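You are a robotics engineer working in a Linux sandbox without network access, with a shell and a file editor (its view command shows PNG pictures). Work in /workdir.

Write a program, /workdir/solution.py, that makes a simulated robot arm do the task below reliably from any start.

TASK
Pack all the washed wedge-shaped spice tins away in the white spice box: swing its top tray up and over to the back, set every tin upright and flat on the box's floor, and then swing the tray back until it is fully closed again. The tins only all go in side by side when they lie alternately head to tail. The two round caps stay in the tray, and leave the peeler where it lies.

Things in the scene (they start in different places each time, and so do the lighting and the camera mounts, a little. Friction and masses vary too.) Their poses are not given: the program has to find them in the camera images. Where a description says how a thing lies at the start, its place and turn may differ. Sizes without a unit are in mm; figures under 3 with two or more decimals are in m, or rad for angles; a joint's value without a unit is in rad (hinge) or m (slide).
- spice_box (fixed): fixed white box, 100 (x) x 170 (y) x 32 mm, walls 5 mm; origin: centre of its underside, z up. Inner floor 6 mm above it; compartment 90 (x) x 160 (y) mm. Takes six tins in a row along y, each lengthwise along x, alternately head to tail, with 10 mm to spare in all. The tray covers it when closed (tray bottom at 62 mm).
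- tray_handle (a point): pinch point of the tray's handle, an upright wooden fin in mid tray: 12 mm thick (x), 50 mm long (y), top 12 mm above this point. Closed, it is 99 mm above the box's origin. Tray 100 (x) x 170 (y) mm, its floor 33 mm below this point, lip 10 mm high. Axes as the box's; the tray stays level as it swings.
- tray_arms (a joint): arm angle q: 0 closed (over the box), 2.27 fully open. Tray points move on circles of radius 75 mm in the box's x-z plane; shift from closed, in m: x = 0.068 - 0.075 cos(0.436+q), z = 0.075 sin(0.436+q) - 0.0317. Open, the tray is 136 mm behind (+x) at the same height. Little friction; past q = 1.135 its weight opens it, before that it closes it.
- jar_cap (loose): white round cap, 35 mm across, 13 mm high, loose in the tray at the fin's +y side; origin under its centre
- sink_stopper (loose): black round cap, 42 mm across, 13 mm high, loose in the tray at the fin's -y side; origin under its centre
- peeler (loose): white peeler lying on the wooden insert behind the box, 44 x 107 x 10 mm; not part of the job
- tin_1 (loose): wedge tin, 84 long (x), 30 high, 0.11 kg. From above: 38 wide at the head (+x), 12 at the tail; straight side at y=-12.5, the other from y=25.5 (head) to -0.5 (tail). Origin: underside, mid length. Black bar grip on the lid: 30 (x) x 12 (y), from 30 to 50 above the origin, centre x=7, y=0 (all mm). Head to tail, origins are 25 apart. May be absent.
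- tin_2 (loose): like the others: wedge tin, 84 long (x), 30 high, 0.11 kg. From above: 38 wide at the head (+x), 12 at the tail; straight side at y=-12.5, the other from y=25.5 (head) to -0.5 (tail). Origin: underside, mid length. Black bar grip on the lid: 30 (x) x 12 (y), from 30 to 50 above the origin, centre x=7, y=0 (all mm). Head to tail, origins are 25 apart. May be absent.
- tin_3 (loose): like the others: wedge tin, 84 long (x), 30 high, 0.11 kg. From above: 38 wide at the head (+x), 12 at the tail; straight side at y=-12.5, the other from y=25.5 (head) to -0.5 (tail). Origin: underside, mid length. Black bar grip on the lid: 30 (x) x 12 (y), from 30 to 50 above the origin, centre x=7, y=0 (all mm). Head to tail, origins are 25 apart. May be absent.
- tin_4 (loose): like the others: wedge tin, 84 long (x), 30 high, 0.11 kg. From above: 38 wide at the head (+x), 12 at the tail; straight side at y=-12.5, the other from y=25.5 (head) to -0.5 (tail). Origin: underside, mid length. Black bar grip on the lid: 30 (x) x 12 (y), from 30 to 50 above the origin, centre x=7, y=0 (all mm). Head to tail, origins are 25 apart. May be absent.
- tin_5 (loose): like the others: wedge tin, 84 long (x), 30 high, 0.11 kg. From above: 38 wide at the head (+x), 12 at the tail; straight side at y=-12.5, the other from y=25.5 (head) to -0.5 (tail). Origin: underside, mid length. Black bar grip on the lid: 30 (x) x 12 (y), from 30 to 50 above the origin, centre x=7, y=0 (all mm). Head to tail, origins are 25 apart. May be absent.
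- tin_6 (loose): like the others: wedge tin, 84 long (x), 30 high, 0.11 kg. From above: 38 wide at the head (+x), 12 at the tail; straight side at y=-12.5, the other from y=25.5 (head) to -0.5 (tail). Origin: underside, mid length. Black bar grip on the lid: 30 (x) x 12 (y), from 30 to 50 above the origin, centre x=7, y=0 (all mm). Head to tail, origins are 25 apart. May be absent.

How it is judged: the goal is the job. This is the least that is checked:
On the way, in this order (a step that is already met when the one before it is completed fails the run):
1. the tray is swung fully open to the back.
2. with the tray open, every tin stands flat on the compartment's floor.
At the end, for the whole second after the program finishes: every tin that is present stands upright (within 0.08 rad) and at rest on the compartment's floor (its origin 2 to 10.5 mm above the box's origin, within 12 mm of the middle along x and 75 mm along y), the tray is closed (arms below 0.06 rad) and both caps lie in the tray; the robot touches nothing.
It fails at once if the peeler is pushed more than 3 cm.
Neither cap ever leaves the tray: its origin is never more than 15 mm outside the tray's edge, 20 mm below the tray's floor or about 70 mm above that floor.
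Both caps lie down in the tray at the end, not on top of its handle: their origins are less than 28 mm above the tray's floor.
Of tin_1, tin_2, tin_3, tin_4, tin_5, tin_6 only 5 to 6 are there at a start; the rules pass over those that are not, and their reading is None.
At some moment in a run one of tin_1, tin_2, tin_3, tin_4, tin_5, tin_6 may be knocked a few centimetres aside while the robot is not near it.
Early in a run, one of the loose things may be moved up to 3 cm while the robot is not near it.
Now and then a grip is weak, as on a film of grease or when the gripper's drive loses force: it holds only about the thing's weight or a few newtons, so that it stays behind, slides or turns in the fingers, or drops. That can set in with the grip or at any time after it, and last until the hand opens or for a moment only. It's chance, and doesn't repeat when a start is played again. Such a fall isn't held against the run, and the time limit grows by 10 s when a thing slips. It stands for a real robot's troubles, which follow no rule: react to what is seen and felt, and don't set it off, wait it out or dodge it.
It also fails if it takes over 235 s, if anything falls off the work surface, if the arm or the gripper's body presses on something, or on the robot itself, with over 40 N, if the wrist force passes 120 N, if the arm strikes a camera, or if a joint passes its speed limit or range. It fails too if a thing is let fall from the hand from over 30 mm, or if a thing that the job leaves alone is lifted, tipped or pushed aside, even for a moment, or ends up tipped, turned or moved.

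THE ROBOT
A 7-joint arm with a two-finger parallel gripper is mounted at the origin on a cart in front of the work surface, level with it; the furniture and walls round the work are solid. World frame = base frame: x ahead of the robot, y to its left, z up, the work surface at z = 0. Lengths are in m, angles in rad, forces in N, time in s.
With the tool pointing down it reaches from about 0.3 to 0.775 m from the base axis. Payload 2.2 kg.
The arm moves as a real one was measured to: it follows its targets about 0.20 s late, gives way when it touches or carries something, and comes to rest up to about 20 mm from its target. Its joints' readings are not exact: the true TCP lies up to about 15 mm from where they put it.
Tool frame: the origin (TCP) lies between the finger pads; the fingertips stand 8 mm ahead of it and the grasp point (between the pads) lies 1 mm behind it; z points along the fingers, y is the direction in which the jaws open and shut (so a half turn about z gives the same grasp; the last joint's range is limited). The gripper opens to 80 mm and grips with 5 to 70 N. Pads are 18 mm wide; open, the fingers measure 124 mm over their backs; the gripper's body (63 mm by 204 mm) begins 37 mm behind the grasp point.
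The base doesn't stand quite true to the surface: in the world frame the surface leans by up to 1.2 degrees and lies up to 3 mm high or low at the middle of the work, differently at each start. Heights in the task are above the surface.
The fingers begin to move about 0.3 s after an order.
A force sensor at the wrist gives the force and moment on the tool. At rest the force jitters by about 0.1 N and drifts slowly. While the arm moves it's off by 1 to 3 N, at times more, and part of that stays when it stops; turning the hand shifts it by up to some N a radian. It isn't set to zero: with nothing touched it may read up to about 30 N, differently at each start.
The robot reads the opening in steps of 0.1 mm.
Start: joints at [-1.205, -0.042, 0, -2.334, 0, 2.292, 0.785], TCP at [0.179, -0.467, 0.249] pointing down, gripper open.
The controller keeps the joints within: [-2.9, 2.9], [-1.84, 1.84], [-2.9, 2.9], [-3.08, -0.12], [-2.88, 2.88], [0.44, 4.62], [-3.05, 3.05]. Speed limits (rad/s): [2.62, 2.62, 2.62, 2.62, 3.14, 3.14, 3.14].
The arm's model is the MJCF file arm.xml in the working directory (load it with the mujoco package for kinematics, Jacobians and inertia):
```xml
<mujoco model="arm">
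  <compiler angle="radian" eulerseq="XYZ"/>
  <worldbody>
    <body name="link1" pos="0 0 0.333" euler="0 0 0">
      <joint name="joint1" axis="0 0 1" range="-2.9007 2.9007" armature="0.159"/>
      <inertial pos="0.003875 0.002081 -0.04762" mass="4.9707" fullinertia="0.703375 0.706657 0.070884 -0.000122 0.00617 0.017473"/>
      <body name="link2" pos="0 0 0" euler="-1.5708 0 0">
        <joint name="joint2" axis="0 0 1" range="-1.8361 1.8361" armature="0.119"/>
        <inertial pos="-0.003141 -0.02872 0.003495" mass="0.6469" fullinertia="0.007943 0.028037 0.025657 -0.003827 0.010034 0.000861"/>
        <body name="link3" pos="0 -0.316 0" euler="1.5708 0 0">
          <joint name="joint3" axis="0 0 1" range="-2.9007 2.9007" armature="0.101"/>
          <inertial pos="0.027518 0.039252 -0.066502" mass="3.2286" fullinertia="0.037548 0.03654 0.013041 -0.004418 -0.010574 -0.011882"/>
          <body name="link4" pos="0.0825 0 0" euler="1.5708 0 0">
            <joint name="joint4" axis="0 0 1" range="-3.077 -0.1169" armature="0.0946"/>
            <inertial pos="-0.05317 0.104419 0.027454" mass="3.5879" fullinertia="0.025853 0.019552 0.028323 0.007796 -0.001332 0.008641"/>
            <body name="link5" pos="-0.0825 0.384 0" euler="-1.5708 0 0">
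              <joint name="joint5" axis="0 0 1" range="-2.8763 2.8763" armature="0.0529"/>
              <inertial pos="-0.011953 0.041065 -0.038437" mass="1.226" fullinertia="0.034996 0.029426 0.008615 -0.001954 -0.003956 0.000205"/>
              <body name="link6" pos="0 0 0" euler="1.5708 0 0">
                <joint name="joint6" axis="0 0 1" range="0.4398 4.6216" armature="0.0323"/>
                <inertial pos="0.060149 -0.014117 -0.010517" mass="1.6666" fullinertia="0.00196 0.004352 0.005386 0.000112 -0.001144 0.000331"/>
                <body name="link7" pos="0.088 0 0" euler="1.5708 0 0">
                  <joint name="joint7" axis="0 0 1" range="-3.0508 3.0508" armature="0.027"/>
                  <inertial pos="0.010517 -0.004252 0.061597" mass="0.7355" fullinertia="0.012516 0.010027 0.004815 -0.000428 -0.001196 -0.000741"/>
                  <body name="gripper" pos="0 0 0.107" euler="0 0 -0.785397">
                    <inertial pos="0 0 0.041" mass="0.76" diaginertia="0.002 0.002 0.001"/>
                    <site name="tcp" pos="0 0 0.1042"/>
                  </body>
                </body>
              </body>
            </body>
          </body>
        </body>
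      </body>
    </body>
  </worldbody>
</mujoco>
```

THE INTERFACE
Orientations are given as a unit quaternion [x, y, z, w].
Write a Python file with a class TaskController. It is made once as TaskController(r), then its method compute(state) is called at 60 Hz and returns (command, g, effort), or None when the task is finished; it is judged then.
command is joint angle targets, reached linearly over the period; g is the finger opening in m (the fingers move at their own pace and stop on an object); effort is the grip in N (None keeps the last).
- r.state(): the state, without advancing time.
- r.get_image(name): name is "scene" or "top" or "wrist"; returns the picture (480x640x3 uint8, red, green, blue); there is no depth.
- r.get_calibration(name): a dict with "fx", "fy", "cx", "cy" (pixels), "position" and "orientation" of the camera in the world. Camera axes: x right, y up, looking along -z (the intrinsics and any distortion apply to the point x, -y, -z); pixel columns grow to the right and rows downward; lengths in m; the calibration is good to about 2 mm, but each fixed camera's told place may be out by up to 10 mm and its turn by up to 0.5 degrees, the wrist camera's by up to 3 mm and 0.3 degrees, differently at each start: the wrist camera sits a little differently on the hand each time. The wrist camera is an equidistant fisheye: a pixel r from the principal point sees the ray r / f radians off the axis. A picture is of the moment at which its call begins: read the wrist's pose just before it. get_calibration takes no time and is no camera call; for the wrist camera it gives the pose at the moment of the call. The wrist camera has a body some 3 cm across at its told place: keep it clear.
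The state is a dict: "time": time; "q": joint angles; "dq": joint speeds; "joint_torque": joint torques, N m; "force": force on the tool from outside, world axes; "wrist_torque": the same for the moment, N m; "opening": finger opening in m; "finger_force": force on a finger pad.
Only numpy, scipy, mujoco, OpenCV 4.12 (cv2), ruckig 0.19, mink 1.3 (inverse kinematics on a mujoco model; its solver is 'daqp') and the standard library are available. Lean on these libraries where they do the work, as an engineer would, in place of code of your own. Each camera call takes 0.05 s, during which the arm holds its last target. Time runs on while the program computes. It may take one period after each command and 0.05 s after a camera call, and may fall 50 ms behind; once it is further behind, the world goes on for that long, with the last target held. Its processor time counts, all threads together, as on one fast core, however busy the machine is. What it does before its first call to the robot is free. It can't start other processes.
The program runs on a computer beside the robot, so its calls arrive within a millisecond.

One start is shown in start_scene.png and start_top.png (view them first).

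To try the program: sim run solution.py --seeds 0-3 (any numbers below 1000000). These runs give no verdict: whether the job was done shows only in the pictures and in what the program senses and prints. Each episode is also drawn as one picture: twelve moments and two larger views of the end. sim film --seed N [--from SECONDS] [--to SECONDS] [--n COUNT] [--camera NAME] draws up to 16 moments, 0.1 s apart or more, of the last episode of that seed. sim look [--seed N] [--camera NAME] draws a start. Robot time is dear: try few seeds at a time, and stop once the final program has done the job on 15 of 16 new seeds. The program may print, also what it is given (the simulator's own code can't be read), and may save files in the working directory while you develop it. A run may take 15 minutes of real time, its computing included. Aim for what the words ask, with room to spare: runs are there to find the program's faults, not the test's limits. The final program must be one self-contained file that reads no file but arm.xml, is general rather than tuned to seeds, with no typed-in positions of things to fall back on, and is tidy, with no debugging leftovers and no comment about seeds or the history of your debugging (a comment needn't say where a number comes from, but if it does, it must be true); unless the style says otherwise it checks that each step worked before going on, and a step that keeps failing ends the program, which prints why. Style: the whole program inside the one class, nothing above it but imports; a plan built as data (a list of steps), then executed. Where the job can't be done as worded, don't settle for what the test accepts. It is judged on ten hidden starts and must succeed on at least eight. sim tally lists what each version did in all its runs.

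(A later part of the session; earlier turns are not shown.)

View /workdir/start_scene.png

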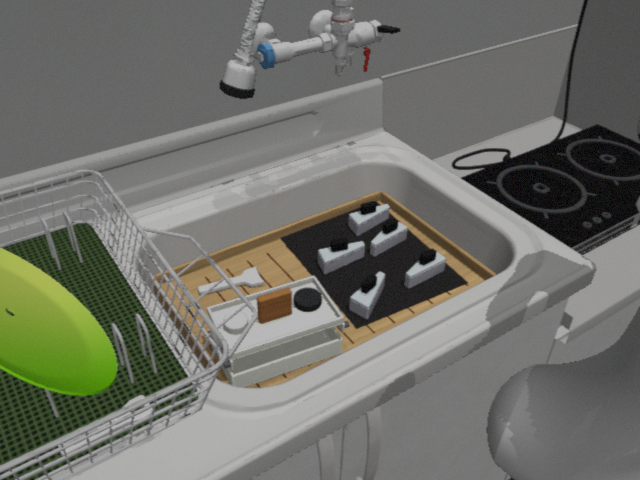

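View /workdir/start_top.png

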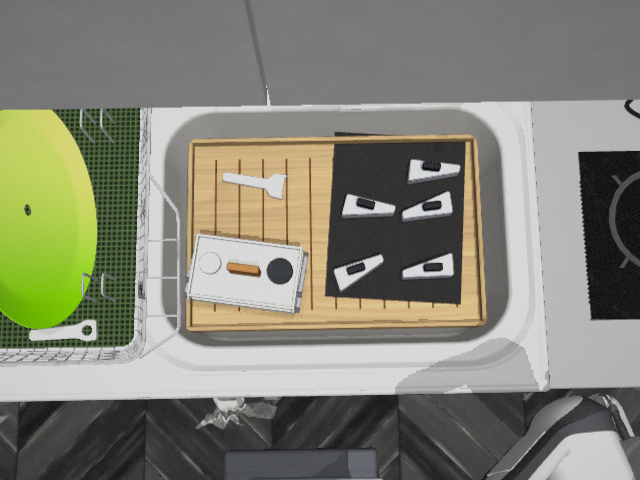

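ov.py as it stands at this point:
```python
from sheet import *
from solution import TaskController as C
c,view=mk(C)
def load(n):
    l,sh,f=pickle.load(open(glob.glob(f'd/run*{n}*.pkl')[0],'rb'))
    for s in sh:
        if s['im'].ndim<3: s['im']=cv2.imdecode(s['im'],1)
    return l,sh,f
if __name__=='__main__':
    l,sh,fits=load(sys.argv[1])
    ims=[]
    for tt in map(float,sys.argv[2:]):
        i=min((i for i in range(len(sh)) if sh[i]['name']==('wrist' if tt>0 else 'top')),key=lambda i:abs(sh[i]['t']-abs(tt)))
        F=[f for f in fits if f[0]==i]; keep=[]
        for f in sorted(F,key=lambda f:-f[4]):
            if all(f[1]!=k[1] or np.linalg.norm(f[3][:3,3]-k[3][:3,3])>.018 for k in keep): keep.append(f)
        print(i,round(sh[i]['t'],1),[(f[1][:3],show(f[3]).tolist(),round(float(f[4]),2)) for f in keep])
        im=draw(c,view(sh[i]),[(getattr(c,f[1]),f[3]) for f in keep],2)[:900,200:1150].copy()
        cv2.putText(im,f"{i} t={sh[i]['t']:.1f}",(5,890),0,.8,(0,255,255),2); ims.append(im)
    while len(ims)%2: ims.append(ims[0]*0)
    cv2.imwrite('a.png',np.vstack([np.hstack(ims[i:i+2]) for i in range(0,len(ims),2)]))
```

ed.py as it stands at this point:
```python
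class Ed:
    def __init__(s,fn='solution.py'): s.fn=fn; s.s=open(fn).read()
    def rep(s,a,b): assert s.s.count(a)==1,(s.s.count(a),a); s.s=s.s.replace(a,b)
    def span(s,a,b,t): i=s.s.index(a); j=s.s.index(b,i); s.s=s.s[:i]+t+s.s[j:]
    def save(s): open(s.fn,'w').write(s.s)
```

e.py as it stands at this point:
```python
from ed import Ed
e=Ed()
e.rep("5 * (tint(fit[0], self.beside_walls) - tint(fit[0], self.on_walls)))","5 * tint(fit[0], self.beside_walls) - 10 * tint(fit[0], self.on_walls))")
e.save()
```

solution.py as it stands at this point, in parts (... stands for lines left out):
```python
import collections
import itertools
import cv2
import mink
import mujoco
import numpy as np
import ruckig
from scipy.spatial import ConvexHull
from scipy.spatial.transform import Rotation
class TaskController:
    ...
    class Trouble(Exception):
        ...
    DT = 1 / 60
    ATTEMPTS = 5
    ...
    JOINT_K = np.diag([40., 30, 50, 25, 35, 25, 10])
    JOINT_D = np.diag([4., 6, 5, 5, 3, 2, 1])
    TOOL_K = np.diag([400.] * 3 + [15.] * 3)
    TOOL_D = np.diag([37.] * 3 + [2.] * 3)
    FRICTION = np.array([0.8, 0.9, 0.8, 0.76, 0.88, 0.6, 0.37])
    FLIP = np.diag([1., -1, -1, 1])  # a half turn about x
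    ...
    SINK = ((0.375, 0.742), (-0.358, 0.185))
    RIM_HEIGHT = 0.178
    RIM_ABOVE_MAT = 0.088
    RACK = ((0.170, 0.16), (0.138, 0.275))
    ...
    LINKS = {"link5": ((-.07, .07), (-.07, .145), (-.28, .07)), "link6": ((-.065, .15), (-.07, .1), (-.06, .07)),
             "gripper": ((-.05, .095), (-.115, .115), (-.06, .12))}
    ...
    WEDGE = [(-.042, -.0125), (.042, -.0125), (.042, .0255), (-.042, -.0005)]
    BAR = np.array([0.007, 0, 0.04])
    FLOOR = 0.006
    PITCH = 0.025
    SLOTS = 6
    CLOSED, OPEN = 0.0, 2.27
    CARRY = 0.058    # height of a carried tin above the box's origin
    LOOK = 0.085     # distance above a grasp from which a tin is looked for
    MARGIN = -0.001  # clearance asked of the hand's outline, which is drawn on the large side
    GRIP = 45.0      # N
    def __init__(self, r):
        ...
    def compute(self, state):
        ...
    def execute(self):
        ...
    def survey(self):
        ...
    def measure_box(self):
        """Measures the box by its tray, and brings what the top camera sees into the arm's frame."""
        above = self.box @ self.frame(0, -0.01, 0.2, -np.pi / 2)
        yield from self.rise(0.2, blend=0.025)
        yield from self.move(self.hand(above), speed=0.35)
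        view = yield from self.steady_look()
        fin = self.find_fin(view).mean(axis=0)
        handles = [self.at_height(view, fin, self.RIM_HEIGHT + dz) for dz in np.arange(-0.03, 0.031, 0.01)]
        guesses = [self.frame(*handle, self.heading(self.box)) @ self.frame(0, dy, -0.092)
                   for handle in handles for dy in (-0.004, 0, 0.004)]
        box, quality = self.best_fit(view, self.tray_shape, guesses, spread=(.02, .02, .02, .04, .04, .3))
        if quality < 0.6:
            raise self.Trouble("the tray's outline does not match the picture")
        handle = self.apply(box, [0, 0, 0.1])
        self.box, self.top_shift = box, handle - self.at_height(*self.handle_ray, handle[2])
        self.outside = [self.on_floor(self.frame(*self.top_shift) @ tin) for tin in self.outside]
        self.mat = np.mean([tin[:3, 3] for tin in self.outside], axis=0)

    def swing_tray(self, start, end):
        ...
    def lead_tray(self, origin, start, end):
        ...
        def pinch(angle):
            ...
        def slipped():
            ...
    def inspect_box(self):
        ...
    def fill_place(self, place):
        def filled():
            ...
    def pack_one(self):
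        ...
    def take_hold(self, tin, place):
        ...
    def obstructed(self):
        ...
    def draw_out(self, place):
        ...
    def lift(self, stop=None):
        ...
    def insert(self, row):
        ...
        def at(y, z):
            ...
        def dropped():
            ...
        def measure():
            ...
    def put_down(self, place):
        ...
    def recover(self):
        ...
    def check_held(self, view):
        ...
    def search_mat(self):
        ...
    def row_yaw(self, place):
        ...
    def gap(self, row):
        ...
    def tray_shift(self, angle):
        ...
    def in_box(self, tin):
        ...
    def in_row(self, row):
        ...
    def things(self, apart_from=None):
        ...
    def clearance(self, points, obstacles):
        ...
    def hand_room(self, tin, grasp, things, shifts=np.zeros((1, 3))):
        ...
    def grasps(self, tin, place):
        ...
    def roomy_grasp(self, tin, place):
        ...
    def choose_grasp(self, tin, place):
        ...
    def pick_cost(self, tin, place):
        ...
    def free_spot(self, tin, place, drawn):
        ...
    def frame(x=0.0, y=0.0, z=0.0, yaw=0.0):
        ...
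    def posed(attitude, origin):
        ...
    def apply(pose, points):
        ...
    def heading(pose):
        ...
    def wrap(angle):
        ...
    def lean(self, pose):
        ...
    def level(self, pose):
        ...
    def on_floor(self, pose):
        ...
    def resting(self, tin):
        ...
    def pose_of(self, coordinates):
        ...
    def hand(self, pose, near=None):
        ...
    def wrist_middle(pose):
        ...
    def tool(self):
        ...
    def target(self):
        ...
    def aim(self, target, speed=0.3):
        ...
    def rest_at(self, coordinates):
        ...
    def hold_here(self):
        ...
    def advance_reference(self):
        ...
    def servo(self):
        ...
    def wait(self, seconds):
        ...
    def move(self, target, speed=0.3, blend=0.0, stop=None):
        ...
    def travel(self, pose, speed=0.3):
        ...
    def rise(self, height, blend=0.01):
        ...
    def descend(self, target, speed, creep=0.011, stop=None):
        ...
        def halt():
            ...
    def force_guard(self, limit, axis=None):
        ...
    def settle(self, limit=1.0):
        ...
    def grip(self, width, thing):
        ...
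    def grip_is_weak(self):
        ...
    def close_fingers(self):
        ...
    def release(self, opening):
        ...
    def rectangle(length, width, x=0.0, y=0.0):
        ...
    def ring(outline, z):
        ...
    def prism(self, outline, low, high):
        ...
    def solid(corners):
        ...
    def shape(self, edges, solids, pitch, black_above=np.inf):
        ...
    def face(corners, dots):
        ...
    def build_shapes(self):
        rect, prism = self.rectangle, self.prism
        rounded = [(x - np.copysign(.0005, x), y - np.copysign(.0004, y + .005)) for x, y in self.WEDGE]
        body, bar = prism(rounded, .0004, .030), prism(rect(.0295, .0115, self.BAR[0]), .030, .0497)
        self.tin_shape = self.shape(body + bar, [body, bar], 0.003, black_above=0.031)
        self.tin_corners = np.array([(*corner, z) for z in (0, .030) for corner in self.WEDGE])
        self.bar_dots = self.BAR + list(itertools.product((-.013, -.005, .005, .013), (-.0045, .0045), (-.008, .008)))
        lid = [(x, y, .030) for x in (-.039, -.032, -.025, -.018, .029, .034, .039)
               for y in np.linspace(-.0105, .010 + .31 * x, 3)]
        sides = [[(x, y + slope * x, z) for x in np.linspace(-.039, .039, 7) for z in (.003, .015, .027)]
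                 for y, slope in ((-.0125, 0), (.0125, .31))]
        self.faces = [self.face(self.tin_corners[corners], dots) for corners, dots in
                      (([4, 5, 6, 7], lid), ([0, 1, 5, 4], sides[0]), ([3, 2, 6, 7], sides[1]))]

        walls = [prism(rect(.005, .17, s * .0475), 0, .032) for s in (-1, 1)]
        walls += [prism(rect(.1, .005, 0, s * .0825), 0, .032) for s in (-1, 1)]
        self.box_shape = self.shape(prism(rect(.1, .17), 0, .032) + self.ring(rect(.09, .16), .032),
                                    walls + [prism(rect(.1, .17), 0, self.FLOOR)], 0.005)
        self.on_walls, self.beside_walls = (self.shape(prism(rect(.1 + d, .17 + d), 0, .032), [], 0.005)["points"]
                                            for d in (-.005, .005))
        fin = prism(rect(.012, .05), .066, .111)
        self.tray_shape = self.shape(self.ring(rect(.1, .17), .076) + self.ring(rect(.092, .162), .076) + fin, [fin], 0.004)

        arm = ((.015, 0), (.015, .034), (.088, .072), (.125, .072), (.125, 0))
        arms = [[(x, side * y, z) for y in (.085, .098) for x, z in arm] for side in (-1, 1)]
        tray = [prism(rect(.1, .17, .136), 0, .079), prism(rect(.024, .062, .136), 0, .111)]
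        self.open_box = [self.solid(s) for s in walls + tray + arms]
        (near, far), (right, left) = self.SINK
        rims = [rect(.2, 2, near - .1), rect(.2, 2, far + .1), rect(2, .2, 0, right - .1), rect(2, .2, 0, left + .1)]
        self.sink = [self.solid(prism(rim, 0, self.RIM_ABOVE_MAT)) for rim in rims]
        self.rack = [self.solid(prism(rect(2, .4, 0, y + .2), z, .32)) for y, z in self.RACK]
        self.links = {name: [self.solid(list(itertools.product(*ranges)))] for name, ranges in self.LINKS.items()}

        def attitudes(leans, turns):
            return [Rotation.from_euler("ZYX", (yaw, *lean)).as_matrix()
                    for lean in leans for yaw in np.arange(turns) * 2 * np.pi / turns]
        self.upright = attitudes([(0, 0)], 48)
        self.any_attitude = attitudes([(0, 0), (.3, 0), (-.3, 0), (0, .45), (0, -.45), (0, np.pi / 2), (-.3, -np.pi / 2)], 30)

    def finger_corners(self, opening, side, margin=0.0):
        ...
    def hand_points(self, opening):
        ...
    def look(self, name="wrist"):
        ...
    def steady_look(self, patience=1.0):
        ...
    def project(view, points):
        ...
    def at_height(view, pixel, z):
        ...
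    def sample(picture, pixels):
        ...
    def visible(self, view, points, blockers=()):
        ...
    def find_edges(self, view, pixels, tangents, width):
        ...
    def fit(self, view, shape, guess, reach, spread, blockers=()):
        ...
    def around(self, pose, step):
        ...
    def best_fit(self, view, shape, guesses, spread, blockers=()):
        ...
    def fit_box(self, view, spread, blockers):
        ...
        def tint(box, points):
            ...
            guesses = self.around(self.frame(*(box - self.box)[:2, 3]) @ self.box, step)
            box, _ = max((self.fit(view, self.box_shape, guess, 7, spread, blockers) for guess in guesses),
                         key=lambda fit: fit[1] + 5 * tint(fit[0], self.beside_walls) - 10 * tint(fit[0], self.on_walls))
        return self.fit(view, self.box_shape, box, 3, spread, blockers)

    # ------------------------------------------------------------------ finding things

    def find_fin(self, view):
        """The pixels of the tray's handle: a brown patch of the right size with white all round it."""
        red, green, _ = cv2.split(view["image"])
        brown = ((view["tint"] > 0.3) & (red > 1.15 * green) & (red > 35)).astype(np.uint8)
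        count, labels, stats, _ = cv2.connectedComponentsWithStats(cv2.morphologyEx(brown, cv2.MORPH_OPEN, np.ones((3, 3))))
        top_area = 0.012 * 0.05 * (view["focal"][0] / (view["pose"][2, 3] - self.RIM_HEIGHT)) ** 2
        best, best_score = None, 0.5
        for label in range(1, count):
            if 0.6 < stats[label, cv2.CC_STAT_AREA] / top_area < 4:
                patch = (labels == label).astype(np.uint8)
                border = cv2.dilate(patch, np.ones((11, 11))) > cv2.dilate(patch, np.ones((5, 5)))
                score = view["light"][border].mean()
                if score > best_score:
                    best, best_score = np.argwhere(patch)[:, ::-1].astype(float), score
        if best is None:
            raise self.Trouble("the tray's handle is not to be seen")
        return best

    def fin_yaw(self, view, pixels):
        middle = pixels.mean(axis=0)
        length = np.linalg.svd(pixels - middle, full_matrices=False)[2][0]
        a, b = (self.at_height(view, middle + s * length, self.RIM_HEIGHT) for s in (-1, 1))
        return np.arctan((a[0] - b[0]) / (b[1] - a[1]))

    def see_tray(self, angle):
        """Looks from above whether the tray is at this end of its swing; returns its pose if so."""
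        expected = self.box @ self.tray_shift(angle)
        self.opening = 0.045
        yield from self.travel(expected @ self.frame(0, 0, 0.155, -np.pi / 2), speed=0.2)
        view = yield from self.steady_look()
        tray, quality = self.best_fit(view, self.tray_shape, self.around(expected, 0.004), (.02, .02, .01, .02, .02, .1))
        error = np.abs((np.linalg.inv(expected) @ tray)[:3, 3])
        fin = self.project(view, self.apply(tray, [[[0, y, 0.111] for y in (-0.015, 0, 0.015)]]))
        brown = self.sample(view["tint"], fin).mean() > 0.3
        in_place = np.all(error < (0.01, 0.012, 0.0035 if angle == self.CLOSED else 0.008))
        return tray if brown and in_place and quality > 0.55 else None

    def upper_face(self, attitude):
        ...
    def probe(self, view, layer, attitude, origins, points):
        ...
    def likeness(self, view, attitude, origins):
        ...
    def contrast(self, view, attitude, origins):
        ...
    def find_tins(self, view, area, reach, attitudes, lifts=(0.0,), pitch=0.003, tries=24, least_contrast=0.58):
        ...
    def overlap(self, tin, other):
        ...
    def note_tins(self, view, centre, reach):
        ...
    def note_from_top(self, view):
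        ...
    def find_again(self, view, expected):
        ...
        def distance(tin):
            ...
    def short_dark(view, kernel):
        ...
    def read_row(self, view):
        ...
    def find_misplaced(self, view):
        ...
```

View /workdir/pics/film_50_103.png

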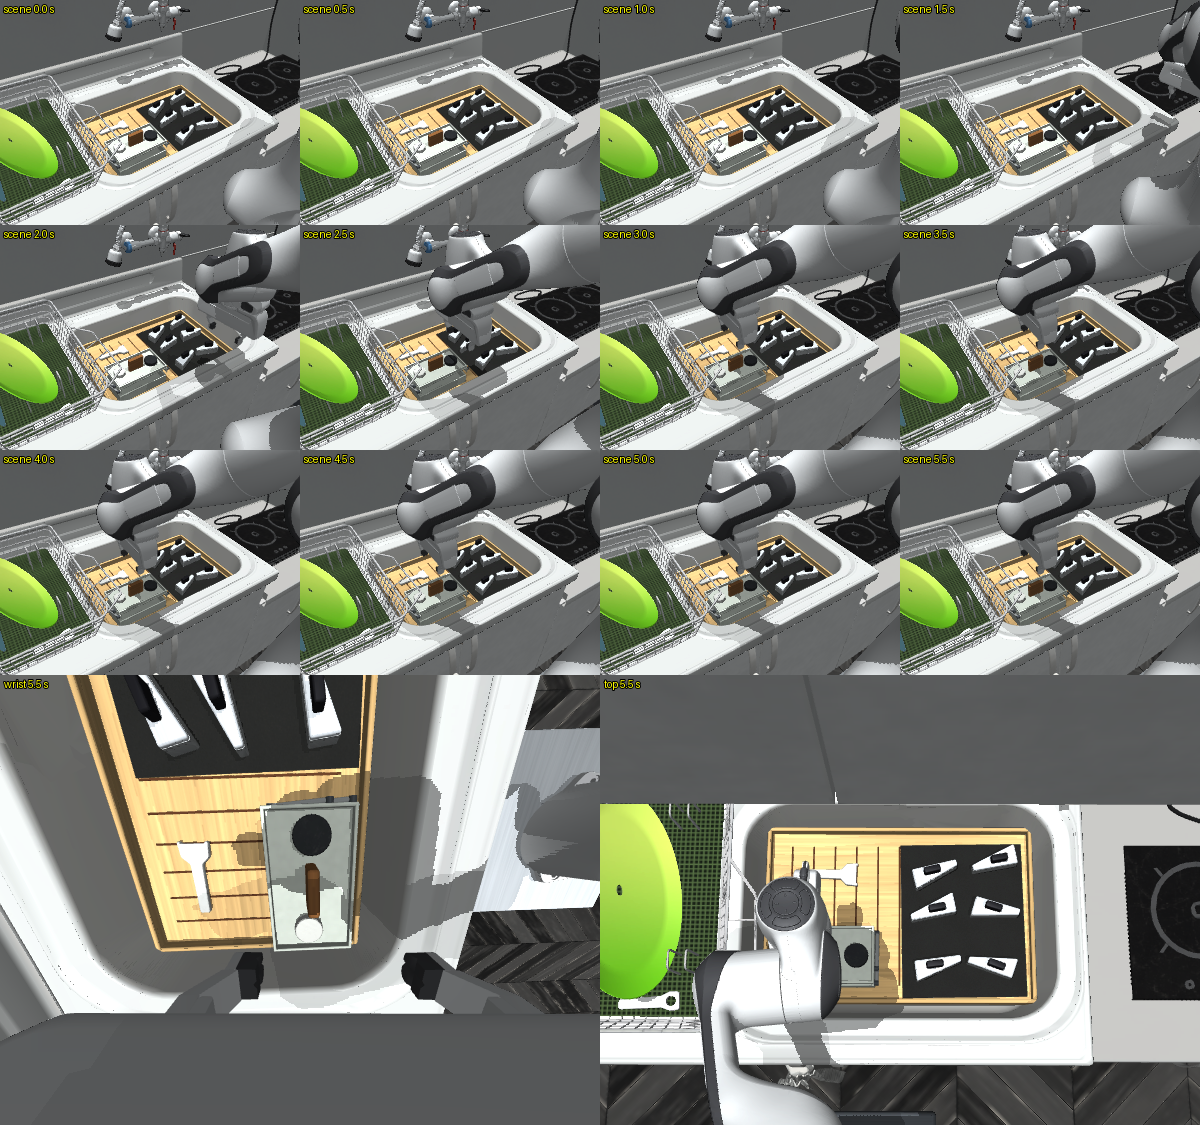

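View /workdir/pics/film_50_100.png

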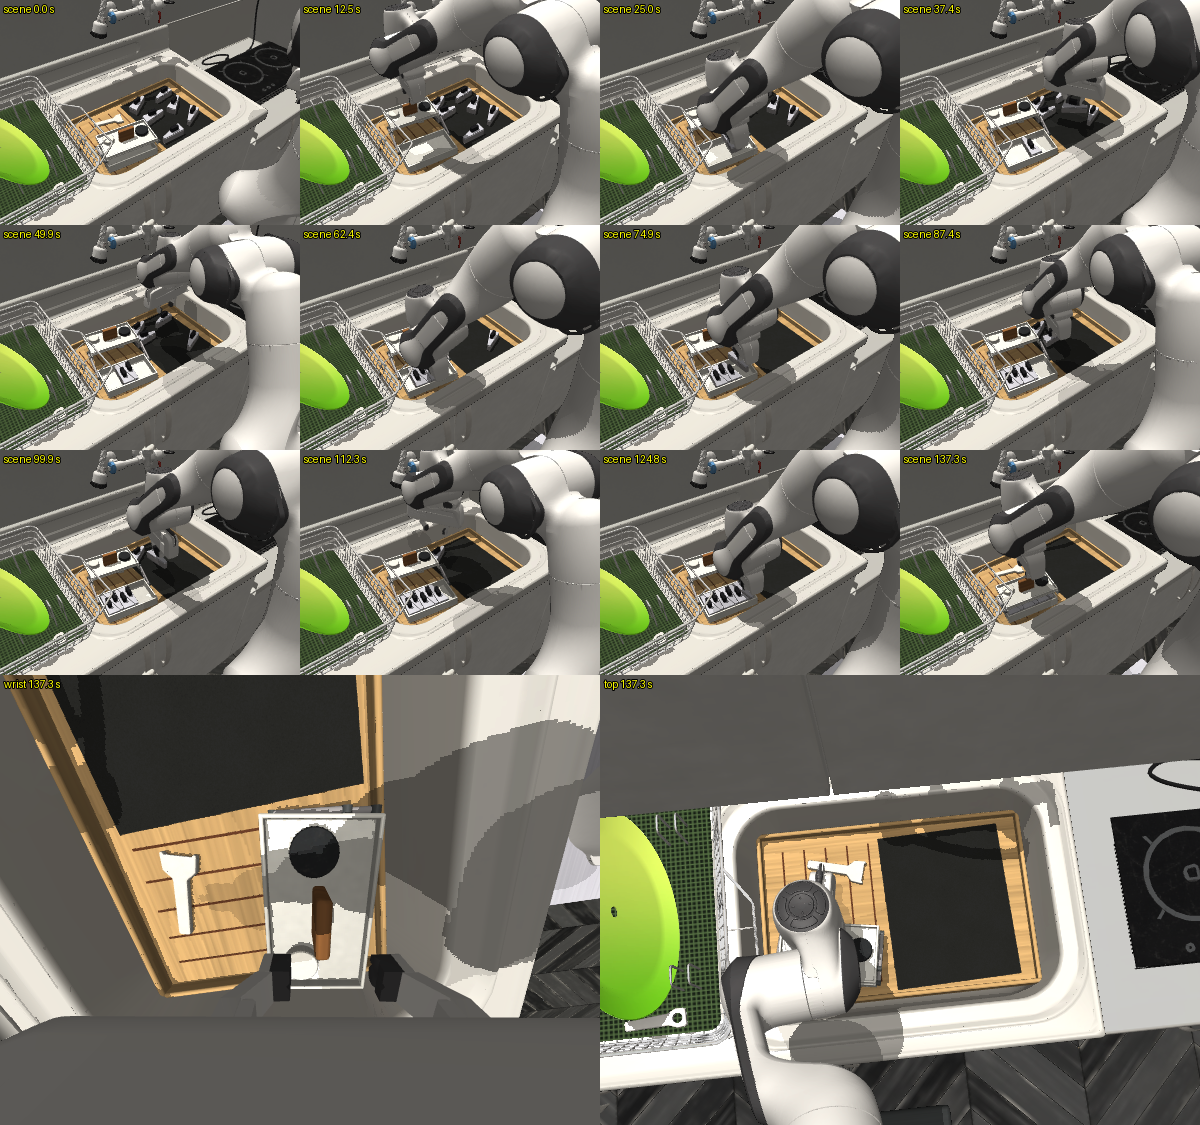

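```bash
cd /workdir; cat solution.py wrap.py > w.py; sim run w.py --seeds 103 | grep saved; cat > ff.py <<'EOF'
from ov import *
log,sh,f=load(sys.argv[1]+'_')
v=view([s for s in sh if s['name']=='wrist'][0])
red,green,_=cv2.split(v['image'])
brown=((v["tint"]>.3)&(red>1.15*green)&(red>35)).astype(np.uint8)
n,l,st,ce=cv2.connectedComponentsWithStats(cv2.morphologyEx(brown,cv2.MORPH_OPEN,np.ones((3,3))))
ta=.012*.05*(v['focal'][0]/(v['pose'][2,3]-c.RIM_HEIGHT))**2
for k in range(1,n):
    if st[k,4]>100:
        p=(l==k).astype(np.uint8); b=cv2.dilate(p,np.ones((11,11)))>cv2.dilate(p,np.ones((5,5)))
        print(k,ce[k],st[k,4]/ta,v['light'][b].mean(),np.median(v['grey'][b]),np.median(v['tint'][b]))
cv2.imwrite('a.png',np.hstack([v['image'][...,::-1],np.dstack([brown*255,v['light']*255,v['dark']*255])]))
EOF
python ff.py 043
```

View /workdir/a.png

```text
    saved d/run043_01945.pkl
1 [111.9901 207.7991] 3.2336476346057896 0.40703648 0.80806994 0.29744613
2 [401.2694  63.3459] 2.2140414129378367 0.4686055 0.514952 0.08323586
4 [240.4207  25.8135] 0.6740781006436647 0.046819158 0.7907562 0.31052503
6 [215.7331  74.1241] 0.12205907064071804 0.22928846 0.8855635 0.30594137
7 [137.6176  85.5779] 0.16198064637659199 0.11538683 0.8770983 0.3125553
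9 [227.5821 139.1426] 1.1870932922839759 0.27914846 0.87201244 0.31085938
16 [221.0161 175.4791] 0.14270816153858387 0.23322976 0.88174975 0.30471542
17 [349.3135 200.5484] 0.5313699391050808 0.5112093 0.3922548 0.2019878
24 [213.1977 224.1357] 0.27394460591168673 0.14720161 0.8376692 0.34323132
26 [119.1356 228.5763] 0.05414650502107041 0.39850157 0.9051656 0.2894081
36 [351.8438 263.3047] 0.05873519188726282 0.80891883 0.6300104 0.048436493
38 [205.9826 268.521 ] 0.31707826245389537 0.07993321 0.8439301 0.345627
[ WARN:0@0.335] global loadsave.cpp:1063 imwrite_ Unsupported depth image for selected encoder is fallbacked to CV_8U.
```

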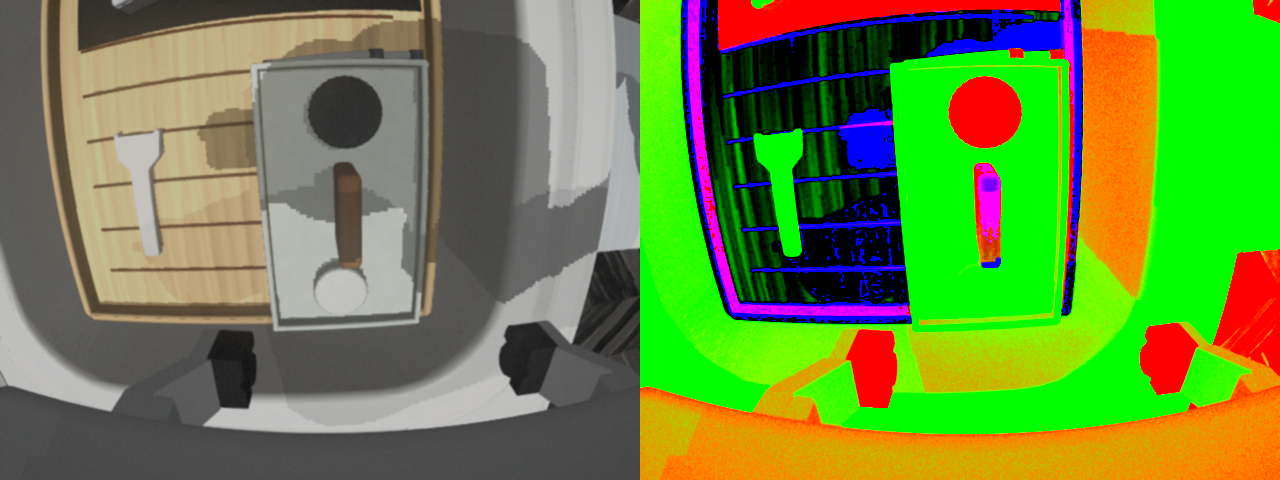

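```bash
cd /workdir; cat > short.py <<'EOF'

Base4=TaskController
class TaskController(Base4):
    ATTEMPTS=1
    def __init__(s,r):
        super().__init__(r); s.plan=s.plan[:2]
EOF
cat solution.py wrap.py short.py > ws.py; ls d > before.txt; sim run ws.py --seeds 200-223 > o.txt; grep "^seed.*ran\|Stopped\|saved" o.txt | paste -s | sed 's/seed/\nseed/g' | cut -c1-200
```

```text

seed 200: ran (4.64 s, 0.46 s of it while the program computed)	    saved d/run046_17902.pkl	
seed 201: ran (4.69 s, 0.47 s of it while the program computed)	    saved d/run047_59433.pkl	
seed 202: ran (4.72 s, 0.47 s of it while the program computed)	    saved d/run044_95868.pkl	
seed 203: ran (4.83 s, 0.46 s of it while the program computed)	    saved d/run045_23858.pkl	
seed 204: ran (4.83 s, 0.48 s of it while the program computed)	    saved d/run048_63452.pkl	
seed 205: ran (4.63 s, 0.49 s of it while the program computed)	    saved d/run049_78545.pkl	
seed 206: ran (4.79 s, 0.49 s of it while the program computed)	    saved d/run050_30488.pkl	
seed 207: ran (4.78 s, 0.46 s of it while the program computed)	    saved d/run051_90893.pkl	
seed 208: ran (4.82 s, 0.5 s of it while the program computed)	    saved d/run052_66955.pkl	
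seed 209: ran (5.13 s, 0.46 s of it while the program computed)	    saved d/run053_54328.pkl	
seed 210: ran (5.24 s, 0.47 s of it while the program computed)	    saved d/run054_42490.pkl	
seed 211: ran (4.6 s, 0.45 s of it while the program computed)	    saved d/run055_20002.pkl	
seed 212: ran (5.23 s, 0.47 s of it while the program computed)	    saved d/run056_67285.pkl	
seed 213: ran (5.23 s, 0.42 s of it while the program computed)	    saved d/run057_41241.pkl	
seed 214: ran (4.65 s, 0.48 s of it while the program computed)	    saved d/run059_15003.pkl	
seed 215: ran (4.71 s, 0.47 s of it while the program computed)	    saved d/run058_04119.pkl	
seed 216: ran (4.75 s, 0.42 s of it while the program computed)	    saved d/run060_23205.pkl	
seed 217: ran (4.72 s, 0.45 s of it while the program computed)	    saved d/run061_27598.pkl	
seed 218: ran (4.77 s, 0.45 s of it while the program computed)	    saved d/run062_34435.pkl	
seed 219: ran (5.28 s, 0.47 s of it while the program computed)	    saved d/run063_42836.pkl	
seed 220: ran (5.29 s, 0.47 s of it while the program computed)	    saved d/run064_95272.pkl	
seed 221: ran (4.76 s, 0.44 s of it while the program computed)	    saved d/run065_75550.pkl	
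seed 222: ran (5.18 s, 0.47 s of it while the program computed)	    saved d/run066_99112.pkl	
seed 223: ran (5.05 s, 0.42 s of it while the program computed)	    saved d/run067_82726.pkl
```

```bash
cd /workdir; cat > ph.py <<'EOF'
from ov import *
th=[];tt=[]
for n in list(range(13,20))+[23,24,25,27,28,29,31,32,33,34,35,36,38,40,41]+list(range(43,68)):
    log,sh,f=load('%03d_'%n)
    out='%d'%n
    for name,L in (('wrist',th),('top',tt)):
        s=[s for s in sh if s['name']==name][0]; im=cv2.GaussianBlur(s['im'].astype(np.float32),(0,0),.7); g=im.mean(axis=2)
        lo,hi=np.percentile(g,[1,97]); v=view(s)
        try: px=c.find_fin(v).astype(int); ft=np.median(v['tint'][px[:,1],px[:,0]]); area=len(px)
        except Exception: ft=area=0
        out+=' | lo %3.0f hi %3.0f r %.2f t95 %.2f fin %.2f %4d'%(lo,hi,lo/hi,np.percentile(v['tint'],92),ft,area)
        L.append(cv2.resize(s['im'],(240,180),interpolation=cv2.INTER_AREA)[...,::-1])
    print(out)
th+=[th[0]*0]*(-len(th)%8)
cv2.imwrite('a.png',np.vstack([np.hstack(th[i:i+8]) for i in range(0,len(th),8)]))
EOF
python ph.py
```

View /workdir/a.png

```text
13 | lo  24 hi 181 r 0.13 t95 0.43 fin 0.45 2115 | lo  26 hi 212 r 0.12 t95 0.44 fin 0.62  338
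14 | lo  21 hi 191 r 0.11 t95 0.37 fin 0.59 2457 | lo  23 hi 216 r 0.11 t95 0.39 fin 0.61  315
15 | lo  16 hi 156 r 0.10 t95 0.39 fin 0.58 2632 | lo  30 hi 201 r 0.15 t95 0.39 fin 0.47  273
16 | lo  25 hi 191 r 0.13 t95 0.37 fin 0.56 2502 | lo  25 hi 216 r 0.11 t95 0.39 fin 0.57  307
17 | lo  27 hi 176 r 0.15 t95 0.38 fin 0.45 2277 | lo  23 hi 215 r 0.11 t95 0.39 fin 0.56  328
18 | lo  24 hi 188 r 0.13 t95 0.41 fin 0.59 2425 | lo  23 hi 216 r 0.11 t95 0.40 fin 0.60  332
19 | lo  21 hi 183 r 0.11 t95 0.42 fin 0.61 2706 | lo  20 hi 205 r 0.10 t95 0.42 fin 0.60  330
23 | lo  24 hi 191 r 0.13 t95 0.39 fin 0.54 2834 | lo  23 hi 214 r 0.11 t95 0.39 fin 0.46  245
24 | lo  22 hi 193 r 0.12 t95 0.44 fin 0.56 2687 | lo  24 hi 198 r 0.12 t95 0.46 fin 0.61  342
25 | lo  18 hi 172 r 0.10 t95 0.40 fin 0.57 2423 | lo  23 hi 213 r 0.11 t95 0.42 fin 0.55  334
27 | lo  16 hi 185 r 0.09 t95 0.41 fin 0.55 2954 | lo  47 hi 212 r 0.22 t95 0.40 fin 0.48  347
28 | lo  19 hi 159 r 0.12 t95 0.41 fin 0.49 2623 | lo  27 hi 200 r 0.14 t95 0.40 fin 0.43  303
29 | lo  19 hi 172 r 0.11 t95 0.38 fin 0.60 2626 | lo  23 hi 216 r 0.11 t95 0.39 fin 0.59  302
31 | lo  16 hi 185 r 0.09 t95 0.41 fin 0.55 2958 | lo  47 hi 212 r 0.22 t95 0.40 fin 0.48  347
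32 | lo  22 hi 174 r 0.13 t95 0.39 fin 0.55 2481 | lo  23 hi 215 r 0.10 t95 0.41 fin 0.56  343
33 | lo  16 hi 178 r 0.09 t95 0.40 fin 0.55 2384 | lo  23 hi 215 r 0.11 t95 0.41 fin 0.58  328
34 | lo  17 hi 185 r 0.09 t95 0.39 fin 0.55 2369 | lo  20 hi 204 r 0.10 t95 0.40 fin 0.57  324
35 | lo  20 hi 180 r 0.11 t95 0.42 fin 0.58 2449 | lo  24 hi 216 r 0.11 t95 0.42 fin 0.57  328
36 | lo  16 hi 163 r 0.10 t95 0.44 fin 0.58 2668 | lo  26 hi 214 r 0.12 t95 0.45 fin 0.59  336
38 | lo  27 hi 178 r 0.15 t95 0.38 fin 0.40 1744 | lo  27 hi 215 r 0.13 t95 0.41 fin 0.59  321
40 | lo  18 hi 158 r 0.11 t95 0.38 fin 0.45 1921 | lo  39 hi 190 r 0.21 t95 0.39 fin 0.48  277
41 | lo  26 hi 189 r 0.14 t95 0.38 fin 0.58 2629 | lo  23 hi 213 r 0.11 t95 0.42 fin 0.60  338
43 | lo  33 hi 191 r 0.17 t95 0.35 fin 0.00    0 | lo  23 hi 215 r 0.10 t95 0.41 fin 0.59  316
44 | lo  23 hi 187 r 0.12 t95 0.40 fin 0.59 2522 | lo  24 hi 214 r 0.11 t95 0.41 fin 0.60  328
45 | lo  26 hi 203 r 0.13 t95 0.40 fin 0.39 2306 | lo  24 hi 198 r 0.12 t95 0.45 fin 0.61  359
46 | lo  23 hi 185 r 0.13 t95 0.37 fin 0.60 2351 | lo  21 hi 208 r 0.10 t95 0.40 fin 0.61  315
47 | lo  23 hi 178 r 0.13 t95 0.37 fin 0.58 2485 | lo  19 hi 200 r 0.09 t95 0.41 fin 0.57  313
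48 | lo  28 hi 182 r 0.16 t95 0.37 fin 0.55 2640 | lo  27 hi 211 r 0.13 t95 0.39 fin 0.57  342
49 | lo  21 hi 176 r 0.12 t95 0.41 fin 0.54 2545 | lo  25 hi 193 r 0.13 t95 0.44 fin 0.57  348
50 | lo  22 hi 164 r 0.14 t95 0.39 fin 0.39 2121 | lo  41 hi 211 r 0.20 t95 0.38 fin 0.44  281
51 | lo  21 hi 186 r 0.11 t95 0.40 fin 0.56 2450 | lo  25 hi 214 r 0.12 t95 0.46 fin 0.60  352
52 | lo  22 hi 164 r 0.14 t95 0.41 fin 0.42 2473 | lo  23 hi 215 r 0.11 t95 0.42 fin 0.61  313
53 | lo  24 hi 184 r 0.13 t95 0.40 fin 0.59 2733 | lo  27 hi 213 r 0.13 t95 0.40 fin 0.44  255
54 | lo  16 hi 166 r 0.10 t95 0.45 fin 0.60 2812 | lo  20 hi 207 r 0.10 t95 0.45 fin 0.60  337
55 | lo  21 hi 159 r 0.13 t95 0.40 fin 0.49 2343 | lo  27 hi 208 r 0.13 t95 0.42 fin 0.57  328
56 | lo  11 hi 173 r 0.06 t95 0.43 fin 0.56 2420 | lo  26 hi 202 r 0.13 t95 0.43 fin 0.46  284
57 | lo  24 hi 181 r 0.13 t95 0.41 fin 0.46 1970 | lo  40 hi 211 r 0.19 t95 0.41 fin 0.49  278
58 | lo  14 hi 177 r 0.08 t95 0.43 fin 0.59 2456 | lo  22 hi 216 r 0.10 t95 0.45 fin 0.61  348
59 | lo  22 hi 175 r 0.12 t95 0.40 fin 0.59 2596 | lo  47 hi 213 r 0.22 t95 0.39 fin 0.47  282
60 | lo  20 hi 182 r 0.11 t95 0.41 fin 0.57 2592 | lo  24 hi 215 r 0.11 t95 0.45 fin 0.60  321
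61 | lo  23 hi 186 r 0.13 t95 0.41 fin 0.57 2653 | lo  40 hi 215 r 0.18 t95 0.40 fin 0.58  305
62 | lo  11 hi 160 r 0.07 t95 0.44 fin 0.57 2387 | lo  22 hi 206 r 0.11 t95 0.45 fin 0.58  343
63 | lo  19 hi 181 r 0.11 t95 0.42 fin 0.61 2428 | lo  34 hi 208 r 0.17 t95 0.41 fin 0.50  262
64 | lo  24 hi 184 r 0.13 t95 0.41 fin 0.59 2235 | lo  47 hi 213 r 0.22 t95 0.43 fin 0.46  295
65 | lo  41 hi 170 r 0.24 t95 0.37 fin 0.39 2103 | lo  23 hi 200 r 0.12 t95 0.39 fin 0.46  252
66 | lo  19 hi 175 r 0.11 t95 0.43 fin 0.60 2664 | lo  34 hi 207 r 0.16 t95 0.40 fin 0.46  263
67 | lo  15 hi 176 r 0.09 t95 0.40 fin 0.58 2293 | lo  29 hi 208 r 0.14 t95 0.43 fin 0.59  343
```

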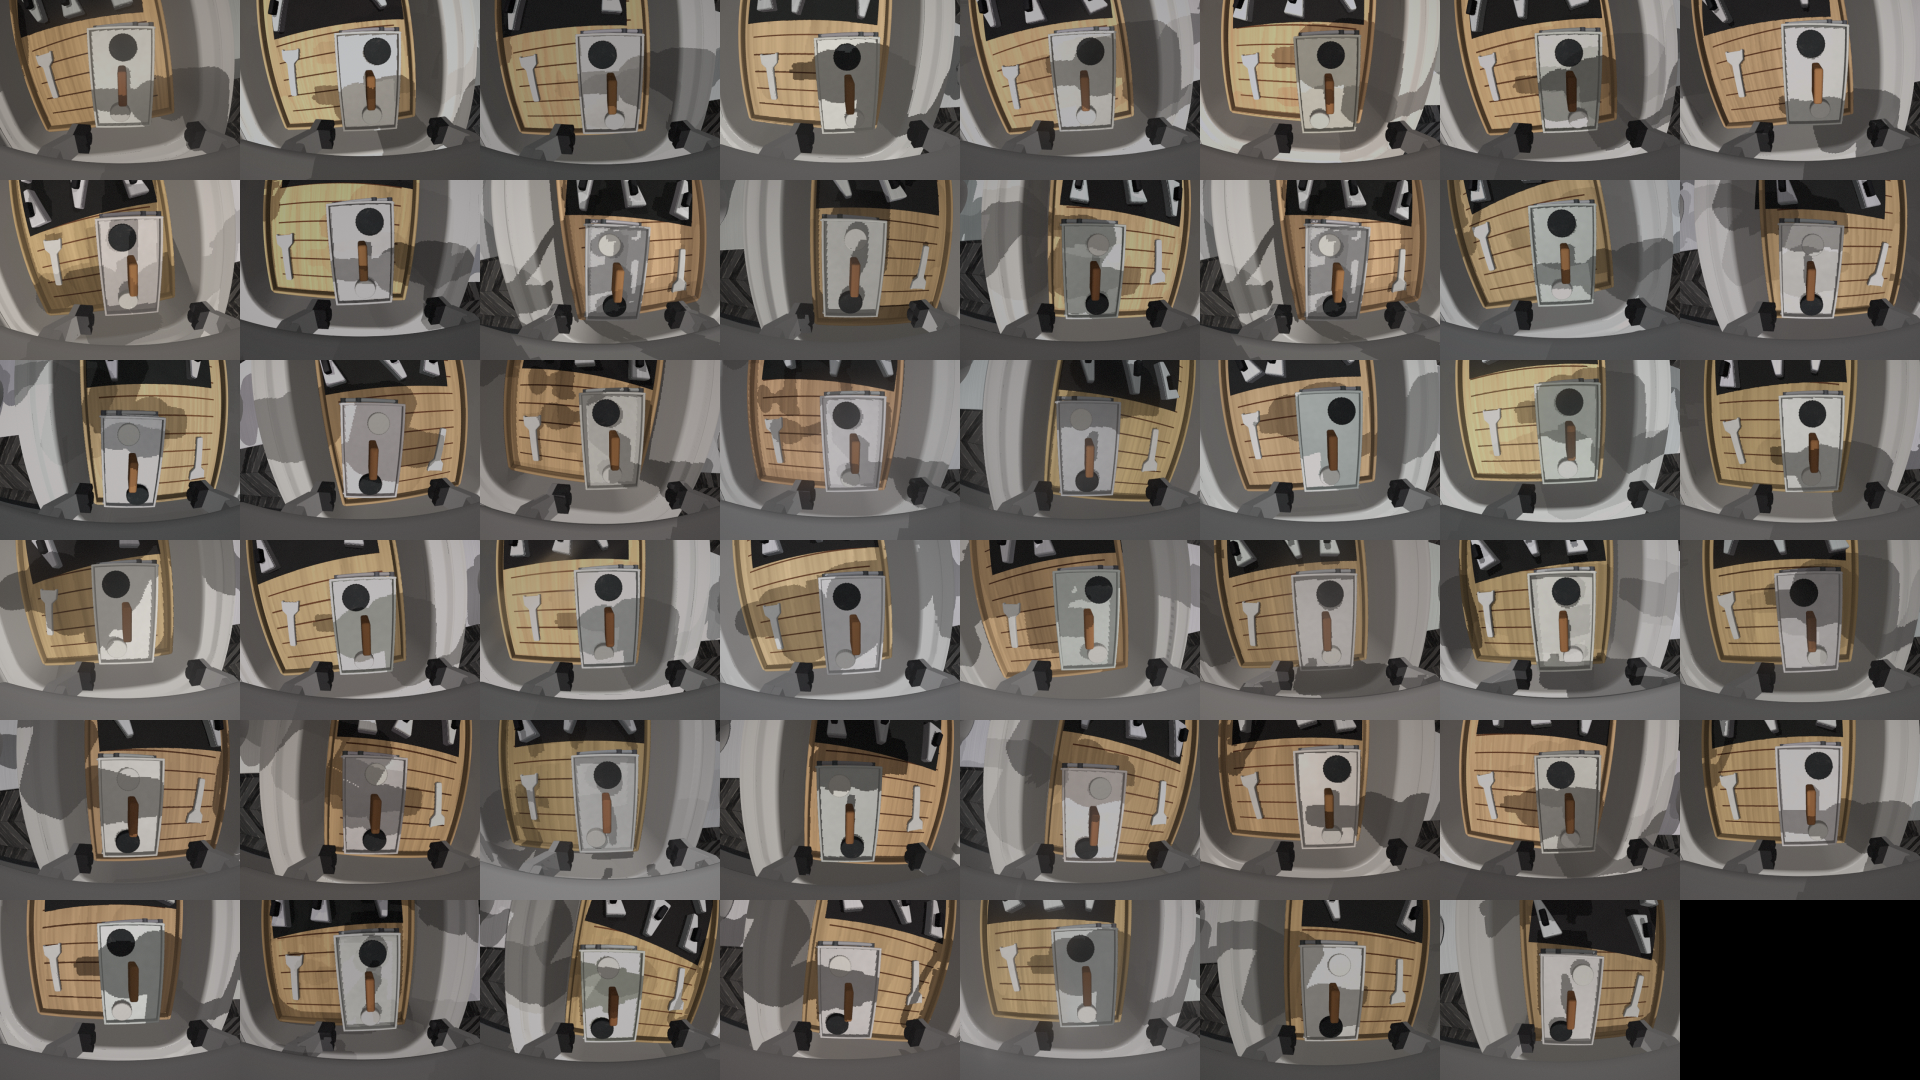

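```bash
cd /workdir; cat > e.py <<'EOF'
from ed import Ed
e=Ed()
e.span("    def find_fin(self, view):","        if best is None:",'''    def find_fin(self, view):
        """The pixels of the tray's handle: a brown patch of the right size with white all round it.

        Glare can wash the brown out, so weaker tints are tried as well.
        """
        red, green, _ = cv2.split(view["image"])
        top_area = 0.012 * 0.05 * (view["focal"][0] / (view["pose"][2, 3] - self.RIM_HEIGHT)) ** 2
        best, best_score = None, 0.5
        for tint in (0.3, 0.22, 0.15):
            brown = ((view["tint"] > tint) & (red > (1 + tint / 2) * green) & (red > 35)).astype(np.uint8)
            count, labels, stats, _ = cv2.connectedComponentsWithStats(cv2.morphologyEx(brown, cv2.MORPH_OPEN, np.ones((3, 3))))
            for label in range(1, count):
                if 0.6 < stats[label, cv2.CC_STAT_AREA] / top_area < 4:
                    patch = (labels == label).astype(np.uint8)
                    border = cv2.dilate(patch, np.ones((11, 11))) > cv2.dilate(patch, np.ones((5, 5)))
                    score = view["light"][border].mean()
                    if score > best_score:
                        best, best_score = np.argwhere(patch)[:, ::-1].astype(float), score
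''')
e.rep('''brown = self.sample(view["tint"], fin).mean() > 0.3''','''brown = self.sample(view["tint"], fin).mean() > 0.15''')
e.save()
EOF
cp solution.py v2.py; python e.py; cat > ph2.py <<'EOF'
from ov import *
import v2,time
c2,view2=mk(v2.TaskController)
for n in list(range(13,20))+[23,24,25,27,28,29,31,32,33,34,35,36,38,40,41]+list(range(43,68)):
    log,sh,f=load('%03d_'%n)
    out='%d'%n
    for name in ('wrist','top'):
        s=[s for s in sh if s['name']==name][0]; v=view(s); t=time.time(); px=c.find_fin(v); t=time.time()-t
        try: p2=c2.find_fin(v)
        except Exception: p2=px
        out+=' | %4d/%4d d %.1f t %.2f'%(len(px),len(p2),np.linalg.norm(px.mean(0)-p2.mean(0)),t)
        if name=='top': out+=' dyaw %.3f'%(c.fin_yaw(v,px)-c.fin_yaw(v,p2))
    last={i:(p,q) for i,nm,g,p,q in f if nm=='tray_shape'}
    out+=' '+str([(round(float(c.sample(view(sh[i])['tint'],c.project(view(sh[i]),c.apply(p,[[[0,y,.111] for y in (-.015,0,.015)]]))).mean()),2),round(float(q),2)) for i,(p,q) in last.items()])
    print(out)
EOF
python ph2.py
```

```text
13 | 2462/2115 d 5.4 t 0.01 |  338/ 338 d 0.0 t 0.01 dyaw 0.000 [(0.47, 0.93), (0.51, 0.8), (0.48, 0.8)]
14 | 2578/2457 d 0.2 t 0.01 |  315/ 315 d 0.0 t 0.01 dyaw 0.000 [(0.59, 0.89), (0.6, 0.81), (0.59, 0.82)]
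15 | 2842/2632 d 0.1 t 0.01 |  273/ 273 d 0.0 t 0.01 dyaw 0.000 [(0.58, 0.9), (0.58, 0.85), (0.58, 0.83), (0.58, 0.81), (0.58, 0.85)]
16 | 2502/2502 d 0.0 t 0.01 |  307/ 307 d 0.0 t 0.01 dyaw 0.000 [(0.57, 0.87), (0.55, 0.78), (0.55, 0.78), (0.56, 0.77), (0.56, 0.77)]
17 | 2277/2277 d 0.0 t 0.01 |  328/ 328 d 0.0 t 0.01 dyaw 0.000 [(0.45, 0.95), (0.47, 0.84), (0.46, 0.84), (0.47, 0.83), (0.48, 0.85)]
18 | 2651/2425 d 0.0 t 0.01 |  332/ 332 d 0.0 t 0.01 dyaw 0.000 [(0.6, 0.93), (0.61, 0.83), (0.6, 0.81)]
19 | 2890/2706 d 0.0 t 0.01 |  330/ 330 d 0.0 t 0.01 dyaw 0.000 [(0.61, 0.87), (0.59, 0.81), (0.58, 0.78), (0.61, 0.79), (0.62, 0.81)]
23 | 3003/2834 d 0.1 t 0.01 |  245/ 245 d 0.0 t 0.01 dyaw 0.000 [(0.54, 0.88), (0.57, 0.82), (0.54, 0.84), (0.54, 0.83), (0.55, 0.84)]
24 | 2687/2687 d 0.0 t 0.01 |  342/ 342 d 0.0 t 0.01 dyaw 0.000 [(0.55, 0.88), (0.57, 0.79), (0.56, 0.79), (0.57, 0.78), (0.57, 0.78)]
25 | 2595/2423 d 0.1 t 0.01 |  334/ 334 d 0.0 t 0.01 dyaw 0.000 [(0.56, 0.89), (0.6, 0.83), (0.6, 0.83), (0.57, 0.79), (0.58, 0.83)]
27 | 2954/2954 d 0.0 t 0.00 |  347/ 347 d 0.0 t 0.00 dyaw 0.000 [(0.54, 0.79), (0.55, 0.68), (0.56, 0.71)]
28 | 2623/2623 d 0.0 t 0.00 |  303/ 303 d 0.0 t 0.00 dyaw 0.000 [(0.5, 0.9), (0.51, 0.74), (0.52, 0.76), (0.51, 0.75), (0.51, 0.76)]
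29 | 2626/2626 d 0.0 t 0.00 |  344/ 302 d 0.1 t 0.01 dyaw 0.012 [(0.6, 0.88), (0.59, 0.78), (0.59, 0.77), (0.59, 0.81), (0.58, 0.79)]
31 | 3035/2958 d 0.3 t 0.01 |  347/ 347 d 0.0 t 0.00 dyaw 0.000 [(0.54, 0.78), (0.54, 0.66), (0.55, 0.7)]
32 | 2481/2481 d 0.0 t 0.00 |  343/ 343 d 0.0 t 0.01 dyaw 0.000 [(0.55, 0.91), (0.57, 0.83), (0.55, 0.82), (0.55, 0.86), (0.56, 0.81)]
33 | 2384/2384 d 0.0 t 0.00 |  343/ 328 d 0.1 t 0.00 dyaw 0.001 [(0.55, 0.88), (0.56, 0.79), (0.55, 0.84), (0.54, 0.83), (0.55, 0.81)]
34 | 2509/2369 d 0.3 t 0.01 |  324/ 324 d 0.0 t 0.01 dyaw 0.000 [(0.54, 0.88), (0.57, 0.83), (0.57, 0.83), (0.57, 0.83), (0.57, 0.82)]
35 | 2543/2449 d 0.5 t 0.01 |  328/ 328 d 0.0 t 0.01 dyaw 0.000 [(0.58, 0.9), (0.58, 0.85), (0.57, 0.84), (0.58, 0.82), (0.58, 0.79)]
36 | 2668/2668 d 0.0 t 0.01 |  336/ 336 d 0.0 t 0.01 dyaw 0.000 [(0.57, 0.88), (0.58, 0.8), (0.56, 0.83), (0.56, 0.82), (0.58, 0.81)]
38 | 2450/1744 d 7.0 t 0.01 |  321/ 321 d 0.0 t 0.01 dyaw 0.000 [(0.4, 0.87), (0.43, 0.83), (0.42, 0.8), (0.42, 0.82), (0.44, 0.83)]
40 | 2376/1921 d 7.4 t 0.01 |  277/ 277 d 0.0 t 0.01 dyaw 0.000 [(0.46, 0.91), (0.45, 0.83), (0.46, 0.8)]
41 | 2629/2629 d 0.0 t 0.01 |  338/ 338 d 0.0 t 0.01 dyaw 0.000 [(0.58, 0.86), (0.58, 0.85), (0.58, 0.85)]
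43 | 2519/2519 d 0.0 t 0.01 |  316/ 316 d 0.0 t 0.01 dyaw 0.000 []
44 | 2713/2522 d 0.2 t 0.01 |  328/ 328 d 0.0 t 0.01 dyaw 0.000 [(0.59, 0.88)]
45 | 2306/2306 d 0.0 t 0.01 |  359/ 359 d 0.0 t 0.01 dyaw 0.000 [(0.39, 0.9)]
46 | 2494/2351 d 0.1 t 0.01 |  315/ 315 d 0.0 t 0.01 dyaw 0.000 [(0.6, 0.94)]
47 | 2529/2485 d 0.2 t 0.01 |  313/ 313 d 0.0 t 0.01 dyaw 0.000 [(0.59, 0.86)]
48 | 2640/2640 d 0.0 t 0.01 |  342/ 342 d 0.0 t 0.01 dyaw 0.000 [(0.55, 0.88)]
49 | 2545/2545 d 0.0 t 0.01 |  348/ 348 d 0.0 t 0.01 dyaw 0.000 [(0.54, 0.92)]
50 | 2121/2121 d 0.0 t 0.01 |  281/ 281 d 0.0 t 0.01 dyaw 0.000 [(0.4, 0.86)]
51 | 2630/2450 d 0.1 t 0.01 |  352/ 352 d 0.0 t 0.01 dyaw 0.000 [(0.55, 0.93)]
52 | 2473/2473 d 0.0 t 0.01 |  313/ 313 d 0.0 t 0.01 dyaw 0.000 [(0.42, 0.92)]
53 | 2814/2733 d 0.2 t 0.01 |  335/ 255 d 1.3 t 0.01 dyaw 0.035 [(0.59, 0.85)]
54 | 3006/2812 d 0.7 t 0.01 |  358/ 337 d 0.2 t 0.01 dyaw 0.006 [(0.6, 0.89)]
55 | 2343/2343 d 0.0 t 0.01 |  328/ 328 d 0.0 t 0.01 dyaw 0.000 [(0.5, 0.89)]
56 | 2420/2420 d 0.0 t 0.01 |  284/ 284 d 0.0 t 0.01 dyaw 0.000 [(0.56, 0.93)]
57 | 2616/1970 d 6.2 t 0.01 |  278/ 278 d 0.0 t 0.00 dyaw 0.000 [(0.44, 0.86)]
58 | 2734/2456 d 0.2 t 0.01 |  348/ 348 d 0.0 t 0.00 dyaw 0.000 [(0.59, 0.9)]
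59 | 2825/2596 d 0.3 t 0.01 |  282/ 282 d 0.0 t 0.01 dyaw 0.000 [(0.58, 0.86)]
60 | 2662/2592 d 0.2 t 0.01 |  321/ 321 d 0.0 t 0.01 dyaw 0.000 [(0.58, 0.91)]
61 | 2653/2653 d 0.0 t 0.01 |  305/ 305 d 0.0 t 0.01 dyaw 0.000 [(0.56, 0.87)]
62 | 2582/2387 d 0.2 t 0.01 |  343/ 343 d 0.0 t 0.00 dyaw 0.000 [(0.57, 0.92)]
63 | 2428/2428 d 0.0 t 0.01 |  262/ 262 d 0.0 t 0.01 dyaw 0.000 [(0.58, 0.89)]
64 | 2235/2235 d 0.0 t 0.01 |  295/ 295 d 0.0 t 0.01 dyaw 0.000 [(0.58, 0.96)]
65 | 2103/2103 d 0.0 t 0.01 |  252/ 252 d 0.0 t 0.01 dyaw 0.000 [(0.39, 0.94)]
66 | 2819/2664 d 0.7 t 0.01 |  263/ 263 d 0.0 t 0.01 dyaw 0.000 [(0.58, 0.87)]
67 | 2293/2293 d 0.0 t 0.01 |  343/ 343 d 0.0 t 0.01 dyaw 0.000 [(0.57, 0.88)]
```

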